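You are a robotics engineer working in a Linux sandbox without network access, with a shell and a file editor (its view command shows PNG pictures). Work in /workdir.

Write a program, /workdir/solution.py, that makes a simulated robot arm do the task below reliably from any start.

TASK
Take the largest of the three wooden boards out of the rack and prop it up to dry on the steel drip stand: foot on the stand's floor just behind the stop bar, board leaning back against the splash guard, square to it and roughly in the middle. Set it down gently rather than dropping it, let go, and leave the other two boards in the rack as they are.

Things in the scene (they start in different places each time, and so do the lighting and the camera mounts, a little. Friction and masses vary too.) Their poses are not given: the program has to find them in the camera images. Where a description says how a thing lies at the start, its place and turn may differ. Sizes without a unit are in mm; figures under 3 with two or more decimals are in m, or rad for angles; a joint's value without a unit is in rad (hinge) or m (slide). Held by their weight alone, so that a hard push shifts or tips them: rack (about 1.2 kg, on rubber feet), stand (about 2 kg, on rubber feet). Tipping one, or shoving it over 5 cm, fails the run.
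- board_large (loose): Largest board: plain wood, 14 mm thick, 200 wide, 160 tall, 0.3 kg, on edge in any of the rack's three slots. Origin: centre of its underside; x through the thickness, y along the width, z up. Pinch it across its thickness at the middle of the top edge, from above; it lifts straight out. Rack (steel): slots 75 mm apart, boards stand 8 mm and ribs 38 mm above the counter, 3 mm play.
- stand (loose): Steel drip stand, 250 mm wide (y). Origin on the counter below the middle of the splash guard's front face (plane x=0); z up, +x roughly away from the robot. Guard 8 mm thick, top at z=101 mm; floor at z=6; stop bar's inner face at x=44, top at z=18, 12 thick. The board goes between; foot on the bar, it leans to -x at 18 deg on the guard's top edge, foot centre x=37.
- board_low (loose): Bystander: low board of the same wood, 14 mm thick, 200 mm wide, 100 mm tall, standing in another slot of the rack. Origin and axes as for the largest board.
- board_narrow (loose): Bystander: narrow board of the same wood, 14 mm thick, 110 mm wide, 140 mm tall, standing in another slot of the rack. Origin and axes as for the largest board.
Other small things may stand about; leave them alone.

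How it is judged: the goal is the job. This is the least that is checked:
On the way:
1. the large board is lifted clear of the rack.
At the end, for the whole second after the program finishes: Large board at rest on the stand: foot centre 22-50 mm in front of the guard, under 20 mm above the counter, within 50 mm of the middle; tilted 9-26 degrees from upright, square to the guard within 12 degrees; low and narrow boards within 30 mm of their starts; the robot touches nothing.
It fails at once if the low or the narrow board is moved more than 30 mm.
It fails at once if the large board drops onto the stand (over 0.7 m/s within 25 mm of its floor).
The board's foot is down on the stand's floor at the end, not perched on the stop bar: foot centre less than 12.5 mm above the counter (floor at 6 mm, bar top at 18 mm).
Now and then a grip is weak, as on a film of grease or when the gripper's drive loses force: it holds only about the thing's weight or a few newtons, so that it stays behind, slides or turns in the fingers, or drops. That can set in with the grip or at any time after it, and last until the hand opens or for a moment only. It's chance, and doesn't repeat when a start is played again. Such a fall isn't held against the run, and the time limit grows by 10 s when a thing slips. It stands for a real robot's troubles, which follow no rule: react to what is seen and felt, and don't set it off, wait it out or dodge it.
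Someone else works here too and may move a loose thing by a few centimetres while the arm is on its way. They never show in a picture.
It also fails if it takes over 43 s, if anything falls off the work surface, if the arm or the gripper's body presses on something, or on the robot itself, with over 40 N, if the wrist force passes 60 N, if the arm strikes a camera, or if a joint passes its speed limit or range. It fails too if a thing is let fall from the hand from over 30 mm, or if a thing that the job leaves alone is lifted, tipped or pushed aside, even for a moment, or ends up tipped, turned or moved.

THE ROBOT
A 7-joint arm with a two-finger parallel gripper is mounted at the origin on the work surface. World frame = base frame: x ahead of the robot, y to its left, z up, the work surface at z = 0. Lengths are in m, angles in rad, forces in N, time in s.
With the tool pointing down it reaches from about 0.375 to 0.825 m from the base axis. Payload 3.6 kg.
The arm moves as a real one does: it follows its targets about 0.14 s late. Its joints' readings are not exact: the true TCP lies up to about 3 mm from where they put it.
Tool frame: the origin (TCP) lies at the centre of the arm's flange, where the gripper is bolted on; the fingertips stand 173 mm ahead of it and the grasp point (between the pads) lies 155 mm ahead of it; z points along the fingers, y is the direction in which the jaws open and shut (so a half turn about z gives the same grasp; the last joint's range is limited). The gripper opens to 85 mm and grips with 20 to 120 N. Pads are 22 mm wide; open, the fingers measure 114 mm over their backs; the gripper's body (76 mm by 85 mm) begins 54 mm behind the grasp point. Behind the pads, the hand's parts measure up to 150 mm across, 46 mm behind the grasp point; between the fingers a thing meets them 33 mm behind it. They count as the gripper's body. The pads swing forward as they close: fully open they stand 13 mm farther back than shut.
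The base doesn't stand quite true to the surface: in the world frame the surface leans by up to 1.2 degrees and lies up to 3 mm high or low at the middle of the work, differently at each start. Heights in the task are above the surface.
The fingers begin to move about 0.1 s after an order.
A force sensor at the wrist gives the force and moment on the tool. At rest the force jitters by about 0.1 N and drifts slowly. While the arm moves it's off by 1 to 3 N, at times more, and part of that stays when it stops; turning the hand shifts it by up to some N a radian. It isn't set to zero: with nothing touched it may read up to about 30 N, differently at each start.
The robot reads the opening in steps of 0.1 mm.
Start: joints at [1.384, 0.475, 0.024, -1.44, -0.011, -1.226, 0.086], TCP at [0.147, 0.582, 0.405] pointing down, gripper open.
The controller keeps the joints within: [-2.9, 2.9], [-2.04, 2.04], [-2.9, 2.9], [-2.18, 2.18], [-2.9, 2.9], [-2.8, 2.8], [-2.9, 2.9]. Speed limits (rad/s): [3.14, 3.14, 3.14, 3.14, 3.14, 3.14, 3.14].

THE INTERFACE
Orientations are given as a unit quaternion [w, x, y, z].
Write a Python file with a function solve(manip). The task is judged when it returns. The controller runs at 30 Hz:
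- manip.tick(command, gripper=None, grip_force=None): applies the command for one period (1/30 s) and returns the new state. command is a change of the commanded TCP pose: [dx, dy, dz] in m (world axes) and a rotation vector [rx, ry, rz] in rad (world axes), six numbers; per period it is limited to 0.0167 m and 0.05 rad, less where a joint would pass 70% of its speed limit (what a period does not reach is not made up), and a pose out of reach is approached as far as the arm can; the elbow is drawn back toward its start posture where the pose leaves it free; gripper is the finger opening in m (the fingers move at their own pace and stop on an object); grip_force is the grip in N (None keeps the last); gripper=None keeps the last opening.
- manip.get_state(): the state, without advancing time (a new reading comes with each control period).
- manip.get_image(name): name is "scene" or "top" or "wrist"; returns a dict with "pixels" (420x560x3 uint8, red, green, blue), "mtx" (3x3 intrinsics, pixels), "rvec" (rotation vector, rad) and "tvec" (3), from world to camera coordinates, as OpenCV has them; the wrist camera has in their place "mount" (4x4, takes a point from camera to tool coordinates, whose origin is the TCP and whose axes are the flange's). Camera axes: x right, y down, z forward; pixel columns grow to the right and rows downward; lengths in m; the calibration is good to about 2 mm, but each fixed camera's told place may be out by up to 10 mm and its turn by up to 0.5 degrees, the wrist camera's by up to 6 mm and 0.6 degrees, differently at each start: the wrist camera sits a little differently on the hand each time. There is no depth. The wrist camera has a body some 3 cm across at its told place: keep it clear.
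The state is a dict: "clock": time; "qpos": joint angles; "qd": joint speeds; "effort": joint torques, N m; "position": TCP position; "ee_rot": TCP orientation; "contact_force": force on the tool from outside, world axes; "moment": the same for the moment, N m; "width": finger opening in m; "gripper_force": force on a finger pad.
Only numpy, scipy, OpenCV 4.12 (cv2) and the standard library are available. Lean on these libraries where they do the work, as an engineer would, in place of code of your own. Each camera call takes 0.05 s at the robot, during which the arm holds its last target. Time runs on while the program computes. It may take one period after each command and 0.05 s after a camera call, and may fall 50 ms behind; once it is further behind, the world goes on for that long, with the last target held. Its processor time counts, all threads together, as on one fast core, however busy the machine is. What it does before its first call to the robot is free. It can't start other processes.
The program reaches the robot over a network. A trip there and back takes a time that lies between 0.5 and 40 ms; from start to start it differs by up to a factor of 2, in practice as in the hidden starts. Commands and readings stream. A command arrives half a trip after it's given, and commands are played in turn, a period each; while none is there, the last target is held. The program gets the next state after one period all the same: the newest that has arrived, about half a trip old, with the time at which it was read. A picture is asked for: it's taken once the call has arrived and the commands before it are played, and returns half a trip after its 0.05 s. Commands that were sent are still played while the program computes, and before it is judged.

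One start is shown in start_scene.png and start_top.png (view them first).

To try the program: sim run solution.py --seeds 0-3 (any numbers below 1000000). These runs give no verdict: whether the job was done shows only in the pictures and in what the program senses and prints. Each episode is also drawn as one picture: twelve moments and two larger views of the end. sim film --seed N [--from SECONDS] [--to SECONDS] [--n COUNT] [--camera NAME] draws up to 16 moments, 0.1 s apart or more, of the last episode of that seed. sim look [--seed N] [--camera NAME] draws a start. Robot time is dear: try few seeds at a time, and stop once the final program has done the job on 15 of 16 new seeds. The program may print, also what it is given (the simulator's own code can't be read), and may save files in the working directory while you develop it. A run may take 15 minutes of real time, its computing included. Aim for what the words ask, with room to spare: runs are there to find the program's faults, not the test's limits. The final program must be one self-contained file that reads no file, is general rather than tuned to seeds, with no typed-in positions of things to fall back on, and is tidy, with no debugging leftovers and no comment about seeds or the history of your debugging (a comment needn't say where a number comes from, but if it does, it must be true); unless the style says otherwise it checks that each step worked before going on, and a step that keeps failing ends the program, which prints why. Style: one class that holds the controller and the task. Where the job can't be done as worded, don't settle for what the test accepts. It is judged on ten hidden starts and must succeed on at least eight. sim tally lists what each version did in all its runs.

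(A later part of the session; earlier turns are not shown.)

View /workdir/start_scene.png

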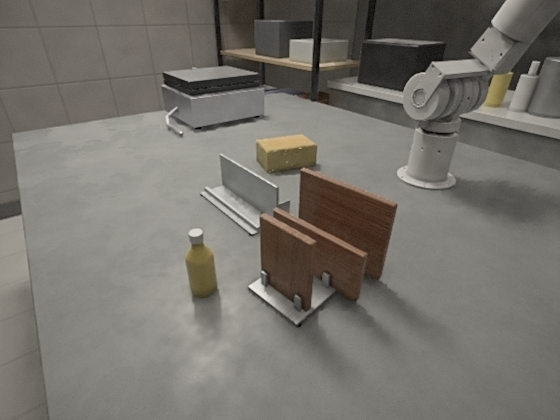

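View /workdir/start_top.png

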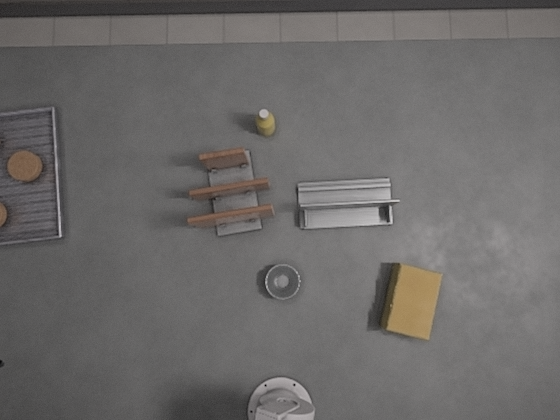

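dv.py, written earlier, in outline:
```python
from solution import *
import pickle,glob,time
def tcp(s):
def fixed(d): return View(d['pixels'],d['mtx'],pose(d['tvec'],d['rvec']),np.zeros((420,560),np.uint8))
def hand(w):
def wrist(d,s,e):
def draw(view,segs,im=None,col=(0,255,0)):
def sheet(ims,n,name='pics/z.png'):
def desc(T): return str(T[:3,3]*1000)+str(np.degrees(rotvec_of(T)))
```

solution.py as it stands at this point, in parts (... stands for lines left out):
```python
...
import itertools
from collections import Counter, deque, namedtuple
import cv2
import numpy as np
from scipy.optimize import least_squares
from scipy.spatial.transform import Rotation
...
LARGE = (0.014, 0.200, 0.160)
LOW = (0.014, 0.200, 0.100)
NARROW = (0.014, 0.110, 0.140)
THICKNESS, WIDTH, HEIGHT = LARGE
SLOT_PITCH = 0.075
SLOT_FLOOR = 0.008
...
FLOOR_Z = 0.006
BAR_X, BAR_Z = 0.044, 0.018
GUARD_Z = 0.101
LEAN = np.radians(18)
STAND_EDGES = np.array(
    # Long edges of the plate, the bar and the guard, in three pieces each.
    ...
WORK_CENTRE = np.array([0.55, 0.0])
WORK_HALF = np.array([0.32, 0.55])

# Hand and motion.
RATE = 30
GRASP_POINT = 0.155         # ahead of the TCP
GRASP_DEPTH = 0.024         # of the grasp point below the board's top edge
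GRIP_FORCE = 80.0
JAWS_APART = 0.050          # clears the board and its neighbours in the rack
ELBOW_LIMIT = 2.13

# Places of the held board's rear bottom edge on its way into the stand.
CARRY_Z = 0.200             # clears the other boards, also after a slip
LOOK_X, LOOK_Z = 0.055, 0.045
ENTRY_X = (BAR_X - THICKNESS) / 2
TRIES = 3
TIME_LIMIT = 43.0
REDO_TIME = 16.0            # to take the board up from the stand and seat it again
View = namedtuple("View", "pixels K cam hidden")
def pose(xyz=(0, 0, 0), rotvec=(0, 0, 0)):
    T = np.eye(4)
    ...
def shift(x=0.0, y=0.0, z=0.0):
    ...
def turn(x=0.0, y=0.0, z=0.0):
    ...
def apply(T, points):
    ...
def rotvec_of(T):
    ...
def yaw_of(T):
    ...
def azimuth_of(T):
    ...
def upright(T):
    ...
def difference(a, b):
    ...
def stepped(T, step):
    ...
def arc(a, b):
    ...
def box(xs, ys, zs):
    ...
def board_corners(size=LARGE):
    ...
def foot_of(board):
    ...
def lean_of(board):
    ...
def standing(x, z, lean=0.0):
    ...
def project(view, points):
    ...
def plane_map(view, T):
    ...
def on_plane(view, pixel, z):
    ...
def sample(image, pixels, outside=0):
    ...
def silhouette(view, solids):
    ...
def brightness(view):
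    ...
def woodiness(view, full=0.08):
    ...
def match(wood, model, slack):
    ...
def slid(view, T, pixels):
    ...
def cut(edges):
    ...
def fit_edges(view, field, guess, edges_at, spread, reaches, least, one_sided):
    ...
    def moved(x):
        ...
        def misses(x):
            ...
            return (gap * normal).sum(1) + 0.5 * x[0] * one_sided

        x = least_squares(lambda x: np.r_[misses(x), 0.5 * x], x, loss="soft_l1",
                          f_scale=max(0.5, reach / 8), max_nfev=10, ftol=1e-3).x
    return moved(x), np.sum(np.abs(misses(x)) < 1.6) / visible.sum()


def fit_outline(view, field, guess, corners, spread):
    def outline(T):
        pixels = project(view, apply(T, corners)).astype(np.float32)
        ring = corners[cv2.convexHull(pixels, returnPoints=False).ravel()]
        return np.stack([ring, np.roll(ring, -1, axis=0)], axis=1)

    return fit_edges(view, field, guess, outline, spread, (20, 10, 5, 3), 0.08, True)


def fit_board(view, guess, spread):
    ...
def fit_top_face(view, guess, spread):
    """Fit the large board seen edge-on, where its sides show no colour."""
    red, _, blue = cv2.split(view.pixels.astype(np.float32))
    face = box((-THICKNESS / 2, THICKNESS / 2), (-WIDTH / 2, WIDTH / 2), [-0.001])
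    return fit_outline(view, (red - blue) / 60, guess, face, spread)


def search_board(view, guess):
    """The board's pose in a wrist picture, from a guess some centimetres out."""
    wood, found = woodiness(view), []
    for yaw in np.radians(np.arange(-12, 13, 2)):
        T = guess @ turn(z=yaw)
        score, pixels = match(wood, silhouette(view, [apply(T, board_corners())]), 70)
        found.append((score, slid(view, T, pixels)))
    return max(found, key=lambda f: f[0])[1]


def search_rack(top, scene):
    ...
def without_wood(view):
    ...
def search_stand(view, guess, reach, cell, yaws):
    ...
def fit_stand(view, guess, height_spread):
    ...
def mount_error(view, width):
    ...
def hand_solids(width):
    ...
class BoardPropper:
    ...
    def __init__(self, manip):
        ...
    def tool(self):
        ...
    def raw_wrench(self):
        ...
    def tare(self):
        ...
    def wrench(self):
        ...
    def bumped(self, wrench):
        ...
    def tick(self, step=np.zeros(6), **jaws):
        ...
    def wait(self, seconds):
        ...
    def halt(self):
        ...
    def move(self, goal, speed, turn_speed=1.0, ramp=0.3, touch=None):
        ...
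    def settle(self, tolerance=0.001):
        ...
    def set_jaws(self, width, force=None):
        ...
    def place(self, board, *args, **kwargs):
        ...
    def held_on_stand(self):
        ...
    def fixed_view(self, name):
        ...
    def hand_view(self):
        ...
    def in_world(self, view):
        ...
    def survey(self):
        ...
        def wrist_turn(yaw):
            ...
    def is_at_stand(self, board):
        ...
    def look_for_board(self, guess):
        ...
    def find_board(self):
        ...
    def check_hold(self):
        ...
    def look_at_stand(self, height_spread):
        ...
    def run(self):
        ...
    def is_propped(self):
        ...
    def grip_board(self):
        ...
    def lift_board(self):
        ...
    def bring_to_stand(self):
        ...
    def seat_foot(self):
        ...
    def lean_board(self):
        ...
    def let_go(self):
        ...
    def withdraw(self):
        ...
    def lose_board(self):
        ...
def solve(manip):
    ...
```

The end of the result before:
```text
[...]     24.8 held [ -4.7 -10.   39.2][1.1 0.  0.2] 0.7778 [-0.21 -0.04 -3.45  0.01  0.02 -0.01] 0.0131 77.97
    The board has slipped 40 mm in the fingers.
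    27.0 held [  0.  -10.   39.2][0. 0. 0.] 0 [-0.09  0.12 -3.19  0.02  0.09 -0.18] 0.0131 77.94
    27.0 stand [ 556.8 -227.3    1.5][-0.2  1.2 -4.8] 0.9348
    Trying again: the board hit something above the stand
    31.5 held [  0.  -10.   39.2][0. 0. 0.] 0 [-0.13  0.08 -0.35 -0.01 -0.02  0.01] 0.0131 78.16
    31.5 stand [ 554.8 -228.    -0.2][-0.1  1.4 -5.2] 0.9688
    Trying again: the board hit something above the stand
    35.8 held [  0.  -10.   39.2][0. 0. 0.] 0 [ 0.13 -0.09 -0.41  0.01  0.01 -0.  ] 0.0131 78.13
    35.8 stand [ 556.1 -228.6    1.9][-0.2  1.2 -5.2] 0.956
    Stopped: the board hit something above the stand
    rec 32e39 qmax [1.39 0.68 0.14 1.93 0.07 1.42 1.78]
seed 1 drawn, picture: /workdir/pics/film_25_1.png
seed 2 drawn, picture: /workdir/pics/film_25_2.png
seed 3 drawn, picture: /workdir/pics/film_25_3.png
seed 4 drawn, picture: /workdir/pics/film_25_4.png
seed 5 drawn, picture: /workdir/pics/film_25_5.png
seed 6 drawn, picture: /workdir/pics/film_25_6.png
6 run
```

```bash
cd /workdir; cat > v2.py <<'E'
from dv import *
out=[]
for n,ix in (('71672',(3,5,6,7)),('32e39',(2,3,6,10))):
    ev,V=load(n)
    for i in ix:
        p=V[i][0].pixels;f=np.clip((p[...,0].astype(float)-p[...,2])*3,0,255).astype(np.uint8)
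        out.append(np.hstack([p[:,180:400],np.dstack([f]*3)[:,180:400]]))
sheet(out,4)
np.set_printoptions(precision=3)
ev,V=load('71672')
S=[e for e in ev if e[0]=='st'];z=S[0][1]
for e in S[-36:]:
    s=e[1];print(round(s['clock'],2),(e[2]*1000).round(1),s['qd'].round(2),s['qpos'][6].round(3),(s['contact_force']-z['contact_force']).round(1),(s['moment']-z['moment']).round(2),round(s['gripper_force']))
E
python3 v2.py
```

View /workdir/pics/z.png

```text
24.93 [ 0.6 -0.1  0.  -0.   0.  -0. ] [-0.01  0.03  0.01  0.05 -0.   -0.02  0.  ] -1.619 [ 0.1 -0.2 -3.9] [-0.    0.01  0.  ] 82
24.96 [ 0.6 -0.1  0.  -0.   0.  -0. ] [-0.01  0.03  0.01  0.05 -0.01 -0.03 -0.01] -1.623 [ 0.2 -0.2 -4.3] [-0.    0.12  0.06] 82
24.99 [ 0.6 -0.1  0.  -0.   0.  -0. ] [-0.01  0.03  0.01  0.04 -0.   -0.04  0.01] -1.622 [-1.  -0.2 -3.5] [0.04 0.4  0.11] 82
25.02 [ 0.6 -0.1  0.  -0.   0.  -0. ] [-0.01  0.03  0.01  0.04 -0.01 -0.03  0.01] -1.622 [-1.5 -0.1 -3.7] [0.08 0.59 0.17] 82
25.06 [ 0.6 -0.1  0.  -0.   0.  -0. ] [-0.01  0.03  0.01  0.04 -0.01 -0.04  0.01] -1.622 [-2.6  0.2 -3.3] [0.13 0.85 0.19] 82
25.09 [ 0.6 -0.1  0.  -0.   0.  -0. ] [-0.01  0.03  0.01  0.04 -0.   -0.03  0.01] -1.621 [-3.4  0.4 -3. ] [0.19 1.13 0.21] 82
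25.12 [-3.6  0.6 -0.7  0.3  3.6  2.9] [-0.01  0.03  0.01  0.04 -0.   -0.03  0.01] -1.621 [-4.3  0.7 -2.9] [0.24 1.43 0.23] 82
25.16 [-0.   0.  -0.  -0.  -0.1 -0. ] [-0.01  0.03  0.01  0.04 -0.   -0.03  0.01] -1.62 [-5.4  1.1 -2.6] [0.32 1.76 0.24] 82
25.19 [-0.2  0.  -0.  -0.1 -0.6 -0. ] [-0.    0.01  0.   -0.01 -0.    0.   -0.  ] -1.62 [-4.8  1.1 -2.8] [0.33 1.65 0.23] 82
25.23 [-0.5  0.1 -0.1 -0.3 -1.6 -0. ] [ 0. -0.  0.  0. -0.  0.  0.] -1.62 [-5.   1.2 -4.7] [0.32 1.64 0.24] 82
25.26 [-0.9  0.2 -0.1 -0.5 -3.1 -0. ] [-0. -0.  0.  0.  0. -0. -0.] -1.62 [-5.4  1.2 -3.6] [0.33 1.67 0.22] 82
25.29 [-1.4  0.2 -0.2 -0.8 -4.8 -0. ] [ 0.    0.   -0.   -0.   -0.   -0.   -0.01] -1.62 [-5.1  1.1 -3.8] [0.32 1.64 0.19] 82
25.32 [-1.9  0.3 -0.2 -1.1 -6.5 -0.1] [ 0.   -0.   -0.   -0.02 -0.    0.03 -0.01] -1.621 [-5.   1.  -2.5] [0.31 1.51 0.18] 82
25.36 [-2.3  0.4 -0.3 -1.4 -7.9 -0.1] [-0.    0.    0.   -0.07 -0.    0.1  -0.01] -1.621 [-4.5  1.1 -1.9] [0.3  1.47 0.15] 82
25.39 [-2.6  0.5 -0.3 -1.6 -8.9 -0.1] [ 0.   -0.03  0.   -0.13  0.    0.18 -0.01] -1.621 [-4.   1.2 -3.5] [0.28 1.28 0.15] 82
25.43 [-2.8  0.5 -0.3 -1.7 -9.4 -0.1] [ 0.   -0.08 -0.   -0.18  0.    0.24 -0.02] -1.622 [-3.7  1.1 -3.7] [0.27 1.26 0.1 ] 82
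25.46 [-2.8  0.5 -0.3 -1.7 -9.6 -0.1] [ 0.01 -0.12 -0.03 -0.23  0.02  0.3  -0.03] -1.623 [-3.2  1.1 -3.8] [0.36 1.18 0.08] 82
25.49 [-2.8  0.5 -0.3 -1.7 -9.6 -0.1] [ 0.02 -0.14 -0.04 -0.27  0.04  0.34 -0.04] -1.624 [-3.4  1.  -3.7] [0.37 1.08 0.1 ] 82
25.52 [-2.8  0.5 -0.3 -1.7 -9.6 -0.1] [ 0.03 -0.16 -0.05 -0.28  0.04  0.37 -0.04] -1.626 [-3.1  1.  -2.5] [0.38 1.06 0.12] 82
25.56 [-2.8  0.5 -0.3 -1.7 -9.6 -0.1] [ 0.04 -0.17 -0.05 -0.3   0.04  0.39 -0.04] -1.627 [-2.9  1.2 -1.5] [0.35 1.14 0.12] 82
25.59 [-2.8  0.5 -0.3 -1.7 -9.6 -0.1] [ 0.04 -0.18 -0.05 -0.32  0.04  0.41 -0.04] -1.628 [-3.   1.9  0.2] [0.31 1.24 0.09] 82
25.62 [-2.8  0.5 -0.3 -1.7 -9.6 -0.1] [ 0.04 -0.18 -0.06 -0.32  0.05  0.42 -0.05] -1.63 [-3.7  1.3  1.2] [0.29 1.32 0.09] 83
25.66 [-2.8  0.5 -0.3 -1.8 -9.6 -0.1] [ 0.04 -0.18 -0.06 -0.33  0.05  0.43 -0.05] -1.632 [-4.2  1.6  2.6] [0.31 1.38 0.1 ] 83
25.69 [-2.8  0.5 -0.3 -1.8 -9.6 -0.1] [ 0.04 -0.18 -0.06 -0.33  0.05  0.44 -0.05] -1.634 [-4.   1.4  4.2] [0.32 1.43 0.1 ] 83
25.73 [-2.8  0.5 -0.3 -1.8 -9.6 -0.1] [ 0.04 -0.18 -0.06 -0.33  0.05  0.44 -0.05] -1.635 [-4.9  1.8  4.8] [0.31 1.48 0.09] 83
25.76 [ 7.8 -1.5  0.5  3.8 25.4  1.5] [ 0.04 -0.18 -0.06 -0.34  0.05  0.44 -0.05] -1.637 [-5.   1.5  6. ] [0.31 1.52 0.09] 83
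25.79 [ 7.8 -1.5  0.5  3.8 25.4  1.5] [ 0.04 -0.18 -0.06 -0.33  0.05  0.42 -0.05] -1.639 [-4.8  1.7  5.8] [0.27 1.43 0.1 ] 83
25.82 [ 0. -0.  0.  0.  0. -0.] [ 0.04 -0.06 -0.03 -0.12 -0.01  0.13 -0.06] -1.64 [-3.5  0.4 -1.5] [-0.09  0.87  0.08] 82
25.86 [ 0.   0.   0.2  0.   0.  -0. ] [ 0.01  0.04 -0.01  0.08  0.08 -0.11  0.11] -1.64 [-2.3 -2.   2.3] [0.11 0.88 0.07] 83
25.89 [ 0.   0.   0.4  0.   0.  -0. ] [-0.    0.1   0.02  0.19 -0.16 -0.26 -0.09] -1.64 [ 0.3  3.6 -2.4] [-0.8   0.68 -0.04] 81
25.93 [ 0.   0.   0.8  0.   0.  -0. ] [-0.02  0.1   0.03  0.15 -0.38 -0.21  2.48] -1.635 [-4.7  2.3 -5.3] [ 0.06  0.85 -0.02] 89
25.96 [ 0.   0.   1.3  0.   0.  -0. ] [-0.03  0.08  0.05  0.16 -0.28 -0.24  2.21] -1.637 [ 1.5  2.3 -0. ] [0.2  0.59 0.19] 84
25.99 [ 0.   0.   1.7  0.   0.  -0. ] [-0.03  0.04 -0.    0.11  0.1  -0.17  0.13] -1.633 [-4.6 -1.  -0.4] [ 1.13  1.   -0.23] 82
26.02 [ 0.   0.   2.1  0.   0.  -0. ] [-0.01  0.03  0.    0.06 -0.24 -0.08  0.37] -1.635 [-3.2  0.7 -5.1] [0.38 0.98 0.05] 87
26.06 [ 0.   0.   2.4  0.   0.  -0. ] [ 0.01  0.    0.02  0.07 -0.35 -0.18 -0.26] -1.635 [-0.5 -0.8 -3.8] [-0.05  0.8  -0.02] 94
26.09 [ 0.   0.   2.5  0.   0.  -0. ] [ 0.   -0.01  0.05  0.06 -0.18 -0.07  0.86] -1.635 [ 1.4  8.5 -3.3] [-1.59  1.09 -0.15] 92
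```

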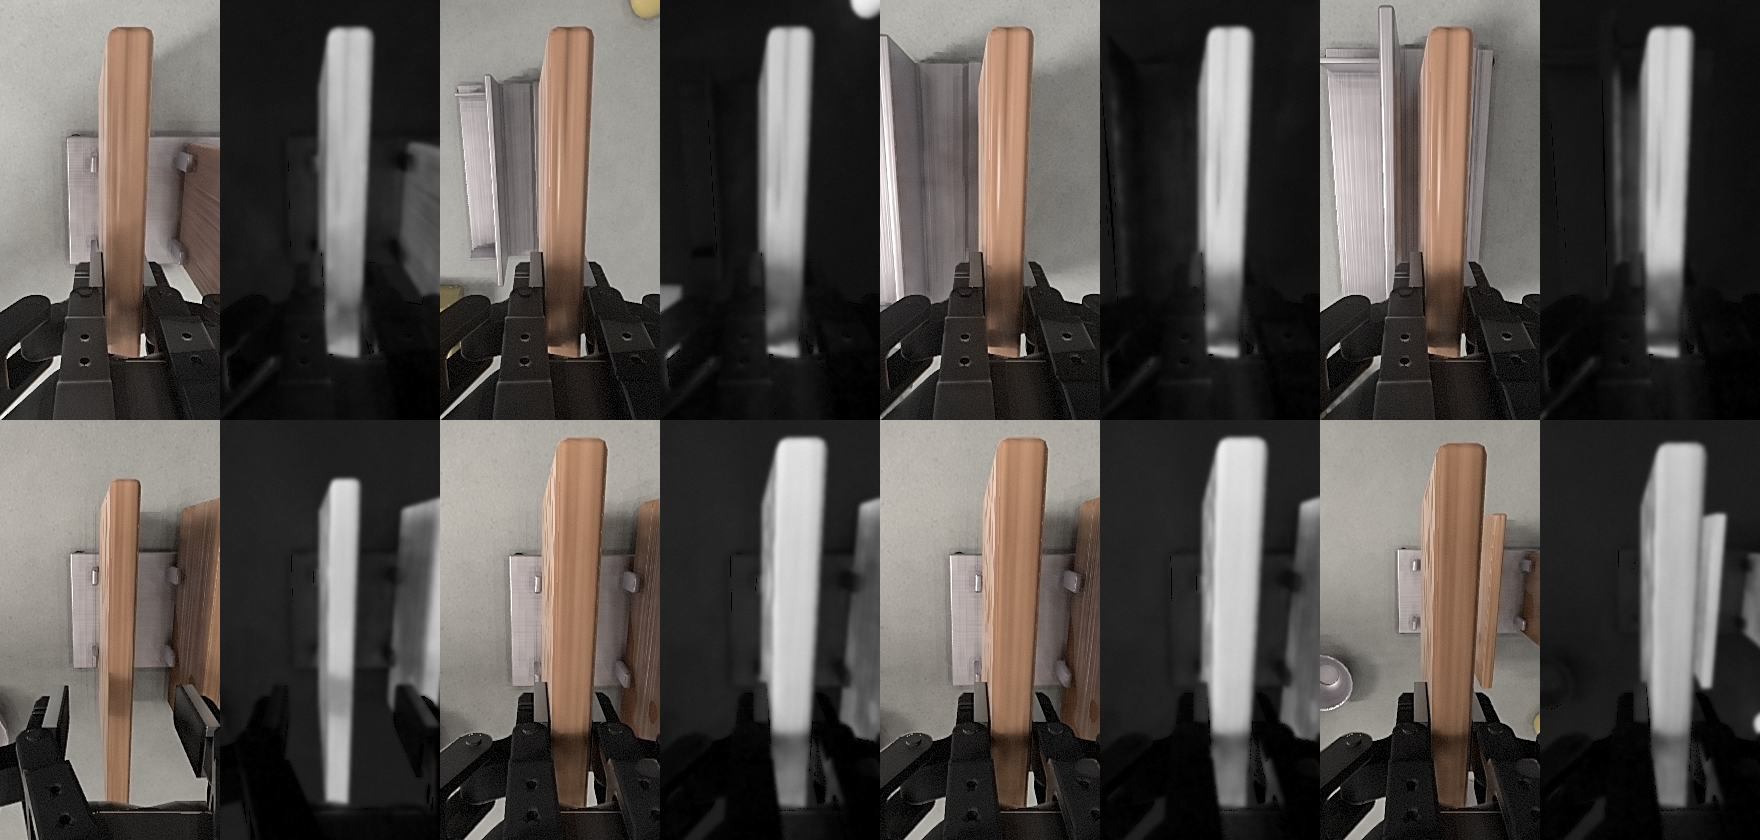

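```bash
cd /workdir; python3 - <<'E'
s=open('part1.py').read()
a=s.index("def fit_outline");b=s.index("def search_board")
s=s[:a]+'''def board_outline(view, T):
    """The large board's edges that bound its picture, in its own frame."""
    corners = board_corners()
    pixels = project(view, apply(T, corners)).astype(np.float32)
    ring = corners[cv2.convexHull(pixels, returnPoints=False).ravel()]
    return np.stack([ring, np.roll(ring, -1, axis=0)], axis=1)


def fit_board(view, guess, spread):
    """Fit the large board's whole outline, seen at an angle."""
    return fit_edges(view, woodiness(view, 0.13), guess, lambda T: board_outline(view, T),
                     spread, (20, 10, 5, 3), 0.1, True)


def fit_top_face(view, guess, spread):
    """Fit the board seen edge-on. Only the top's edges count: the sides may show no colour."""
    def top_edges(T):
        edges = board_outline(view, T)
        return edges[(edges[..., 2] == 0).all(1)]

    red, _, blue = cv2.split(view.pixels.astype(np.float32))
    return fit_edges(view, (red - blue) / 60, guess, top_edges, spread, (20, 10, 5, 3), 0.08, True)


'''+s[b:]
s=s.replace("GRIP_FORCE = 80.0","GRIP_FORCE = 60.0")
open('part1.py','w').write(s)
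E
cat part1.py part2.py > solution.py
cat > t7.py <<'E'
from dv import *
import sys
G=shift(z=GRASP_POINT - GRASP_DEPTH)@turn(z=np.pi/2)@turn(x=np.pi)
for n in ('cb39a','4e01c','cba1d','71672','cc23f','32e39'):
    ev,V=load(n);H=np.linalg.inv(G)
    B=[e[2][1] for e in ev if e[0]=='log' and e[2][0]=='board'][0]
    T,a=fit_top_face(V[1][0],search_board(V[1][0],B@shift(.01,.01,.005)),(0.01, 0.01, 0.01, 0.01, 0, 0.05))
    T2,a2=fit_top_face(V[2][0],search_board(V[2][0],upright(T)),(0.01, 0.01, 0, 0, 0, 0.05));print(n,desc(T),a,desc(T2),a2)
    V=[v._replace(cam=v.cam@tcp(s)) for v,s in V[3:] if s['width']<.02]
    V=[v._replace(hidden=silhouette(v,[box((-.03,.03),(-.04,.04),(.07,.10))])) for v in V]
    ref,a=fit_top_face(V[0],H,(0.001,0.005,0,0,0,0.01));print('ref',desc(G@ref),a)
    r=''
    for v in V:
        T,a=fit_top_face(v,ref,(0,0.001,0.015,0.04,0,0));d=np.linalg.inv(ref)@T
        r+=' [%.1f %.1f %.1f %.2f]'%(d[1,3]*1e3,d[2,3]*1e3,np.degrees(rotvec_of(d)[0]),a)
    print(r)
    qd=np.array([e[1]['qd'] for e in ev if e[0]=='st']);j=np.abs(np.diff(qd,2,axis=0)).max(1);t=[e[1]['clock'] for e in ev if e[0]=='st']
    print('chatter',[(round(t[i+1],1),round(float(j[i]),2)) for i in np.argsort(-j)[:4]])
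E
python3 t7.py
```

```text
cb39a [ 519.5 -343.1  166.6][-0.  -0.  14.3] 1.0 [ 520.5 -342.9  166.6][ 0.   0.  14.3] 1.0
ref [-0.3 -0.3  0. ][0.  0.  0.2] 1.0
 [0.1 -0.1 -0.2 1.00] [-0.2 1.4 -0.4 1.00] [-0.2 -1.3 0.9 1.00] [0.1 -1.5 0.0 1.00] [-0.1 0.6 -0.2 1.00] [0.1 -1.5 0.2 1.00] [-0.0 0.1 -0.3 1.00] [0.1 -2.1 0.4 1.00] [-0.2 -0.4 0.4 1.00]
chatter [(3.5, 0.28), (20.6, 0.27), (28.4, 0.26), (3.5, 0.24)]
4e01c [376.5 313.3 167.8][-0.1 -0.   6. ] 1.0 [375.3 314.2 167.8][0. 0. 6.] 1.0
ref [-0.2 -0.4  0. ][ 0.   0.  -0.1] 1.0
 [0.0 -0.2 0.1 1.00] [-0.0 -1.1 0.8 1.00] [0.0 -1.0 0.5 1.00] [0.1 -1.0 0.4 1.00] [0.0 -1.1 0.7 1.00]
chatter [(6.3, 0.18), (0.8, 0.16), (11.0, 0.16), (6.3, 0.14)]
cba1d [ 395.3 -214.1  158.3][-0.1 -0.  21.7] 1.0 [ 396.5 -212.8  158.3][ 0.   0.  21.8] 1.0
ref [-0. -0.  0.][0.  0.  0.3] 1.0
 [0.1 0.3 -0.3 1.00] [-0.3 0.4 0.3 1.00] [-0.4 0.8 0.1 1.00] [-0.2 0.3 0.1 1.00] [-0.4 0.5 0.3 1.00] [-0.3 0.8 -0.2 1.00] [-0.3 0.6 0.2 1.00] [-0.3 0.8 -0.2 1.00] [-0.3 0.8 0.1 1.00]
chatter [(20.0, 2.33), (20.1, 1.4), (27.6, 1.08), (20.0, 1.02)]
71672 [527.  353.3 165.4][-0.   0.  -3.3] 1.0 [527.2 356.1 165.4][ 0.  0. -3.] 1.0
ref [-0.4 -0.4  0. ][0.  0.  0.4] 1.0
 [-0.0 -0.0 -0.0 1.00] [0.0 -1.0 0.6 1.00] [0.1 -0.7 0.4 1.00] [0.2 -0.9 0.5 1.00] [0.2 -0.4 0.3 1.00] [-0.1 0.1 2.3 1.00] [-0.2 0.2 2.6 1.00]
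chatter [(25.9, 2.83), (25.9, 2.76), (26.0, 2.32), (19.1, 2.08)]
cc23f [ 547.9 -357.   156.2][ -0.2   0.  -22.3] 1.0 [ 549.8 -355.4  156.2][  0.    0.  -22.3] 1.0
ref [-0.2 -1.2  0. ][-0.  0. -0.] 1.0
 [0.0 -0.8 0.5 1.00] [-0.4 -1.1 1.6 1.00] [0.1 -0.4 -0.1 1.00] [0.1 -0.4 -0.1 1.00] [-0.1 0.4 0.1 1.00]
chatter [(23.4, 0.43), (23.4, 0.41), (11.9, 0.37), (3.6, 0.37)]
32e39 [423.5 195.1 170.1][ 0.1  0.  13.8] 1.0 [424.  196.  170.1][ 0.   0.  13.8] 1.0
ref [-0.5  1.3  0. ][0.  0.  0.1] 1.0
 [-0.0 -0.1 -0.1 1.00] [-0.1 0.3 -0.0 1.00] [-0.9 -0.5 -0.7 1.00] [8.2 42.9 -25.3 0.50] [-1.1 -1.1 0.2 1.00] [-1.1 -0.9 0.1 1.00] [-1.1 -0.6 -0.1 1.00]
chatter [(16.3, 1.12), (16.3, 1.01), (16.2, 0.9), (16.2, 0.77)]
```

```bash
cd /workdir; cat > v3.py <<'E'
from dv import *
import sys
np.set_printoptions(precision=3)
for n,a,b in zip(sys.argv[1::3],sys.argv[2::3],sys.argv[3::3]):
  ev=pickle.load(open(f'rec/{n}.pkl','rb'))
  S=[e for e in ev if e[0]=='st'];z=S[0][1];print(n)
  for e in S:
    s=e[1]
    if float(a)<s['clock']<float(b): print(round(s['clock'],2),(e[2]*1000).round(1),s['position'][2].round(4),s['qd'][4:].round(2),(s['contact_force']-z['contact_force']).round(1),(s['moment']-z['moment']).round(2),round(s['gripper_force']),round(s['width']*1e3,1))
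E
python3 v3.py 32e39 15.7 16.6 cba1d 19.7 20.4 cc23f 23.1 23.7
```

```text
32e39
15.73 [ 0.   0.  -1.1  0.   0.   0. ] 0.3125 [ 0.    0.1  -0.08] [-1.1  0.4 -3.2] [-0.1  -0.04  0.27] 78 13.1
15.77 [ 0.  0. -1.  0.  0.  0.] 0.3109 [ 0.07  0.11 -0.04] [-1.  -3.3 -4.2] [0.42 0.19 0.26] 78 13.1
15.8 [ 0.   0.  -0.8  0.   0.   0. ] 0.3094 [ 0.2   0.17 -0.04] [-2.7  4.  -4.3] [-0.45 -0.13  0.25] 84 13.1
15.83 [ 0.   0.  -0.6  0.   0.   0. ] 0.3079 [-0.01  0.06 -0.17] [-0.6 -9.7 -4. ] [1.45 0.42 0.25] 89 13.1
15.87 [ 0.   0.  -0.4  0.   0.   0. ] 0.3065 [ 0.01  0.13 -0.01] [-1.8  9.1 -4. ] [-1.49 -0.39  0.24] 90 13.1
15.9 [ 0.   0.  -0.2  0.   0.   0. ] 0.3053 [ 0.06  0.03 -0.27] [-0.9 -8.9 -5.1] [1.54 0.44 0.25] 90 13.1
15.93 [ 0.   0.  -0.1  0.   0.   0. ] 0.3042 [-0.03  0.13 -0.  ] [-2.7 10.3 -3.8] [-1.37 -0.32  0.23] 91 13.1
15.97 [ 0.  0. -0.  0.  0.  0.] 0.3034 [ 0.1   0.01 -0.3 ] [-1.1 -8.8 -4.3] [1.53 0.42 0.25] 91 13.1
16.0 [0. 0. 0. 0. 0. 0.] 0.3027 [-0.08  0.09  0.02] [-1.6  8.7 -3.3] [-1.52 -0.41  0.24] 91 13.1
16.03 [0. 0. 0. 0. 0. 0.] 0.3022 [ 0.12 -0.01 -0.23] [-1.3 -8.2 -4.5] [1.56 0.41 0.24] 91 13.1
16.07 [0. 0. 0. 0. 0. 0.] 0.3019 [-0.11  0.07  0.01] [-1.7  9.1 -3.2] [-1.5  -0.38  0.24] 91 13.1
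16.1 [0. 0. 0. 0. 0. 0.] 0.3016 [ 0.12 -0.04 -0.29] [-1.9 -8.1 -4.5] [1.57 0.45 0.23] 91 13.1
16.13 [0. 0. 0. 0. 0. 0.] 0.3015 [-0.1   0.06  0.  ] [-2.   9.  -2.8] [-1.52 -0.38  0.24] 92 13.1
16.17 [0. 0. 0. 0. 0. 0.] 0.3014 [ 0.11 -0.04 -0.36] [-1.7 -8.4 -3.7] [1.62 0.52 0.24] 91 13.1
16.2 [0. 0. 0. 0. 0. 0.] 0.3014 [-0.14  0.07  0.04] [-1.7  8.4 -1.6] [-1.4  -0.31  0.24] 92 13.1
16.23 [0. 0. 0. 0. 0. 0.] 0.3014 [ 0.19 -0.04 -0.33] [-1.7 -7.1 -3. ] [1.53 0.52 0.24] 91 13.1
16.27 [0. 0. 0. 0. 0. 0.] 0.3014 [-0.28  0.03  0.2 ] [-0.7  6.1 -0.8] [-1.15 -0.24  0.25] 92 13.1
16.3 [0. 0. 0. 0. 0. 0.] 0.3013 [ 0.35 -0.01 -0.27] [-2.6 -3.6 -3.2] [1.06 0.38 0.24] 92 13.1
16.33 [0. 0. 0. 0. 0. 0.] 0.3013 [-0.01 -0.   -0.28] [-1.2  3.  -2.6] [-0.08  0.08  0.27] 35 13.6
16.37 [0. 0. 0. 0. 0. 0.] 0.3013 [0.   0.   0.01] [-1.2  0.2 -0. ] [ 0.02 -0.    0.25] 0 17.8
16.4 [0. 0. 0. 0. 0. 0.] 0.3013 [ 0.   -0.    0.01] [-1.3  0.2  0.3] [0.02 0.03 0.25] 0 22.7
16.43 [0. 0. 0. 0. 0. 0.] 0.3013 [-0.   -0.    0.01] [-1.2  0.4  0. ] [0.03 0.03 0.25] 0 27.7
16.47 [0. 0. 0. 0. 0. 0.] 0.3014 [-0.  0.  0.] [-1.2  0.3 -0. ] [0.02 0.02 0.24] 0 32.7
16.5 [0. 0. 0. 0. 0. 0.] 0.3013 [-0. -0.  0.] [-1.6  0.3 -0. ] [0.02 0.04 0.25] 0 37.7
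16.53 [0. 0. 0. 0. 0. 0.] 0.3013 [-0. -0.  0.] [-1.3  0.1  0.4] [0.03 0.02 0.24] 0 42.5
16.57 [0. 0. 0. 0. 0. 0.] 0.3013 [ 0. -0.  0.] [-1.3  0.2  0. ] [0.03 0.03 0.24] 0 47.5
cba1d
19.73 [ 6.5 -1.9  0.1  4.8 20.8 -1.8] 0.2922 [-0.22  0.3   0.31] [-3.3 -1.2  6.4] [0.48 0.91 0.3 ] 80 13.1
19.76 [ 6.5 -1.9  0.1  4.8 20.8 -1.8] 0.2922 [-0.16  0.21  0.28] [-1.3 -2.9  5.5] [0.18 0.38 0.13] 80 13.1
19.79 [0. 0. 0. 0. 0. 0.] 0.2923 [ 0.02  0.03 -0.1 ] [-3.   2.4  0.3] [ 0.65  0.29 -0.09] 79 13.1
19.82 [0.  0.  0.2 0.  0.  0. ] 0.2921 [ 0.08  0.07 -0.1 ] [-0.9  0.6  0.2] [0.54 0.24 0.16] 79 13.1
19.86 [0.  0.  0.4 0.  0.  0. ] 0.2924 [ 0.07 -0.26 -0.11] [-0.   1.7 -1.5] [0.53 0.5  0.21] 79 13.1
19.89 [0.  0.  0.8 0.  0.  0. ] 0.2926 [ 0.1  -0.24 -0.1 ] [-0.9  1.3 -1.2] [0.27 0.21 0.04] 79 13.1
19.93 [0.  0.  1.3 0.  0.  0. ] 0.2928 [ 0.09 -0.1  -0.17] [-1.7 -0.5 -1.9] [0.55 0.43 0.19] 79 13.1
19.96 [0.  0.  1.7 0.  0.  0. ] 0.293 [ 0.07 -0.1  -0.01] [-2.6  3.3 -2.7] [0.13 0.84 0.27] 78 13.1
19.99 [0.  0.  2.1 0.  0.  0. ] 0.2932 [-0.09 -0.15  0.05] [-1.5  2.2 -3.1] [-0.01  0.92  0.3 ] 78 13.1
20.02 [0.  0.  2.3 0.  0.  0. ] 0.2937 [-0.29 -0.11  1.13] [-3.9 -5.4 -5.7] [0.46 0.15 0.28] 81 13.1
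20.06 [0.  0.  2.5 0.  0.  0. ] 0.2944 [-0.22 -0.16 -0.12] [ 0.3 -6.9 -3. ] [ 0.53 -0.17  0.16] 82 13.1
20.09 [0.  0.  2.5 0.  0.  0. ] 0.2952 [-0.32 -0.23  0.04] [ 1.6  3.3 -2.1] [-0.65  0.28  0.15] 85 13.1
20.12 [0.  0.  2.5 0.  0.  0. ] 0.2962 [ 0.03 -0.15  0.01] [-0.4  0.7 -6.3] [0.27 0.38 0.1 ] 81 13.1
20.16 [0.  0.  2.5 0.  0.  0. ] 0.2978 [ 0.   -0.16 -0.  ] [-1.3  0.2 -5.1] [0.07 0.38 0.12] 82 13.1
20.19 [0.  0.  2.5 0.  0.  0. ] 0.3 [ 0.   -0.16 -0.01] [-1.3  0.1 -4.6] [0.07 0.46 0.15] 82 13.1
20.23 [0.  0.  2.5 0.  0.  0. ] 0.3024 [-0.   -0.17 -0.  ] [-1.5  1.  -4.3] [0.08 0.49 0.16] 82 13.1
20.26 [0.  0.  2.5 0.  0.  0. ] 0.305 [-0.   -0.16  0.  ] [-1.2 -0.  -4.3] [0.06 0.4  0.12] 82 13.1
20.29 [0.  0.  2.5 0.  0.  0. ] 0.3078 [ 0.   -0.15  0.11] [-0.4  0.9 -4.4] [ 0.06  0.03 -0.01] 82 13.1
20.32 [0.  0.  2.3 0.  0.  0. ] 0.3107 [ 0.   -0.13 -0.01] [ 0.1  0.6 -3.7] [ 0.   -0.02  0.  ] 82 13.1
20.36 [0.  0.  2.1 0.  0.  0. ] 0.3135 [-0.   -0.12 -0.01] [-0.1  0.7 -3.7] [ 0.02 -0.01  0.  ] 82 13.1
20.39 [0.  0.  1.7 0.  0.  0. ] 0.3162 [ 0.01 -0.18 -0.01] [ 0.5 -0.2 -3.9] [ 0.08 -0.1   0.01] 82 13.1
cc23f
23.12 [ 0.   0.  -0.4 -0.   0.  -0. ] 0.2903 [-0.    0.02 -0.  ] [-0.9  0.2 -3.7] [ 0.06  0.49 -0.26] 78 13.1
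23.15 [ 0.   0.  -0.4 -0.   0.  -0. ] 0.2902 [0.01 0.02 0.  ] [-1.   0.1 -4. ] [ 0.05  0.49 -0.25] 78 13.1
23.18 [ 0.   0.  -0.4 -0.   0.  -0. ] 0.2901 [0.01 0.02 0.  ] [-1.   0.2 -3.9] [ 0.05  0.49 -0.26] 78 13.1
23.22 [ 0.   0.  -0.4 -0.   0.  -0. ] 0.29 [0.01 0.02 0.  ] [-1.3  0.2 -3.5] [ 0.05  0.5  -0.25] 78 13.1
23.25 [ 0.   0.  -0.4 -0.   0.  -0. ] 0.2897 [ 0.01  0.03 -0.  ] [-0.9  0.1 -3.3] [ 0.05  0.46 -0.25] 78 13.1
23.28 [ 0.   0.  -0.4 -0.   0.  -0. ] 0.2892 [ 0.01  0.02 -0.  ] [-1.3  0.2 -3.6] [ 0.06  0.49 -0.26] 78 13.1
23.32 [ 0.   0.  -0.4 -0.   0.  -0. ] 0.2885 [ 0.01  0.02 -0.  ] [-1.3  0.5 -4. ] [ 0.05  0.5  -0.26] 78 13.1
23.35 [ 0.   0.  -0.4 -0.   0.  -0. ] 0.2879 [-0.    0.03 -0.04] [-1.6  0.4 -2.5] [ 0.06  0.43 -0.25] 78 13.1
23.38 [ 0.   0.  -0.4 -0.   0.  -0. ] 0.2876 [-0.    0.02 -0.15] [-2.4  0.3  3.4] [-0.25  0.48 -0.34] 79 13.1
23.42 [ 0.1  0.1  4.3  0.7 -3.8  2.1] 0.2875 [-0.    0.02  0.06] [-3.5  0.4  6.4] [-0.26  0.52 -0.35] 80 13.1
23.45 [0. 0. 0. 0. 0. 0.] 0.2874 [-0.    0.02 -0.16] [-3.9  0.4  9.4] [-0.32  0.46 -0.35] 80 13.1
23.48 [0. 0. 0. 0. 0. 0.] 0.2874 [-0.   -0.    0.03] [-3.3  0.5  7.1] [-0.25  0.38 -0.33] 80 13.1
23.52 [0. 0. 0. 0. 0. 0.] 0.2874 [0.   0.   0.01] [-3.   0.6  6.9] [-0.29  0.32 -0.34] 80 13.1
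23.55 [0. 0. 0. 0. 0. 0.] 0.2873 [ 0.    0.   -0.01] [-2.4  0.6  3.4] [-0.26  0.31 -0.34] 33 13.6
23.58 [0. 0. 0. 0. 0. 0.] 0.287 [-0.  0. -0.] [-1.5 -0.2 -1.1] [-0.03  0.31 -0.27] 0 17.8
23.62 [0. 0. 0. 0. 0. 0.] 0.2872 [-0.  0.  0.] [-1.3 -0.1 -0. ] [-0.03  0.28 -0.26] 0 22.7
23.65 [0. 0. 0. 0. 0. 0.] 0.2872 [ 0. -0.  0.] [-1.1 -0.  -0.2] [-0.02  0.25 -0.26] 0 27.7
23.68 [0. 0. 0. 0. 0. 0.] 0.2871 [0.01 0.   0.  ] [-1.4 -0.2 -1.1] [-0.03  0.3  -0.26] 0 32.7
```

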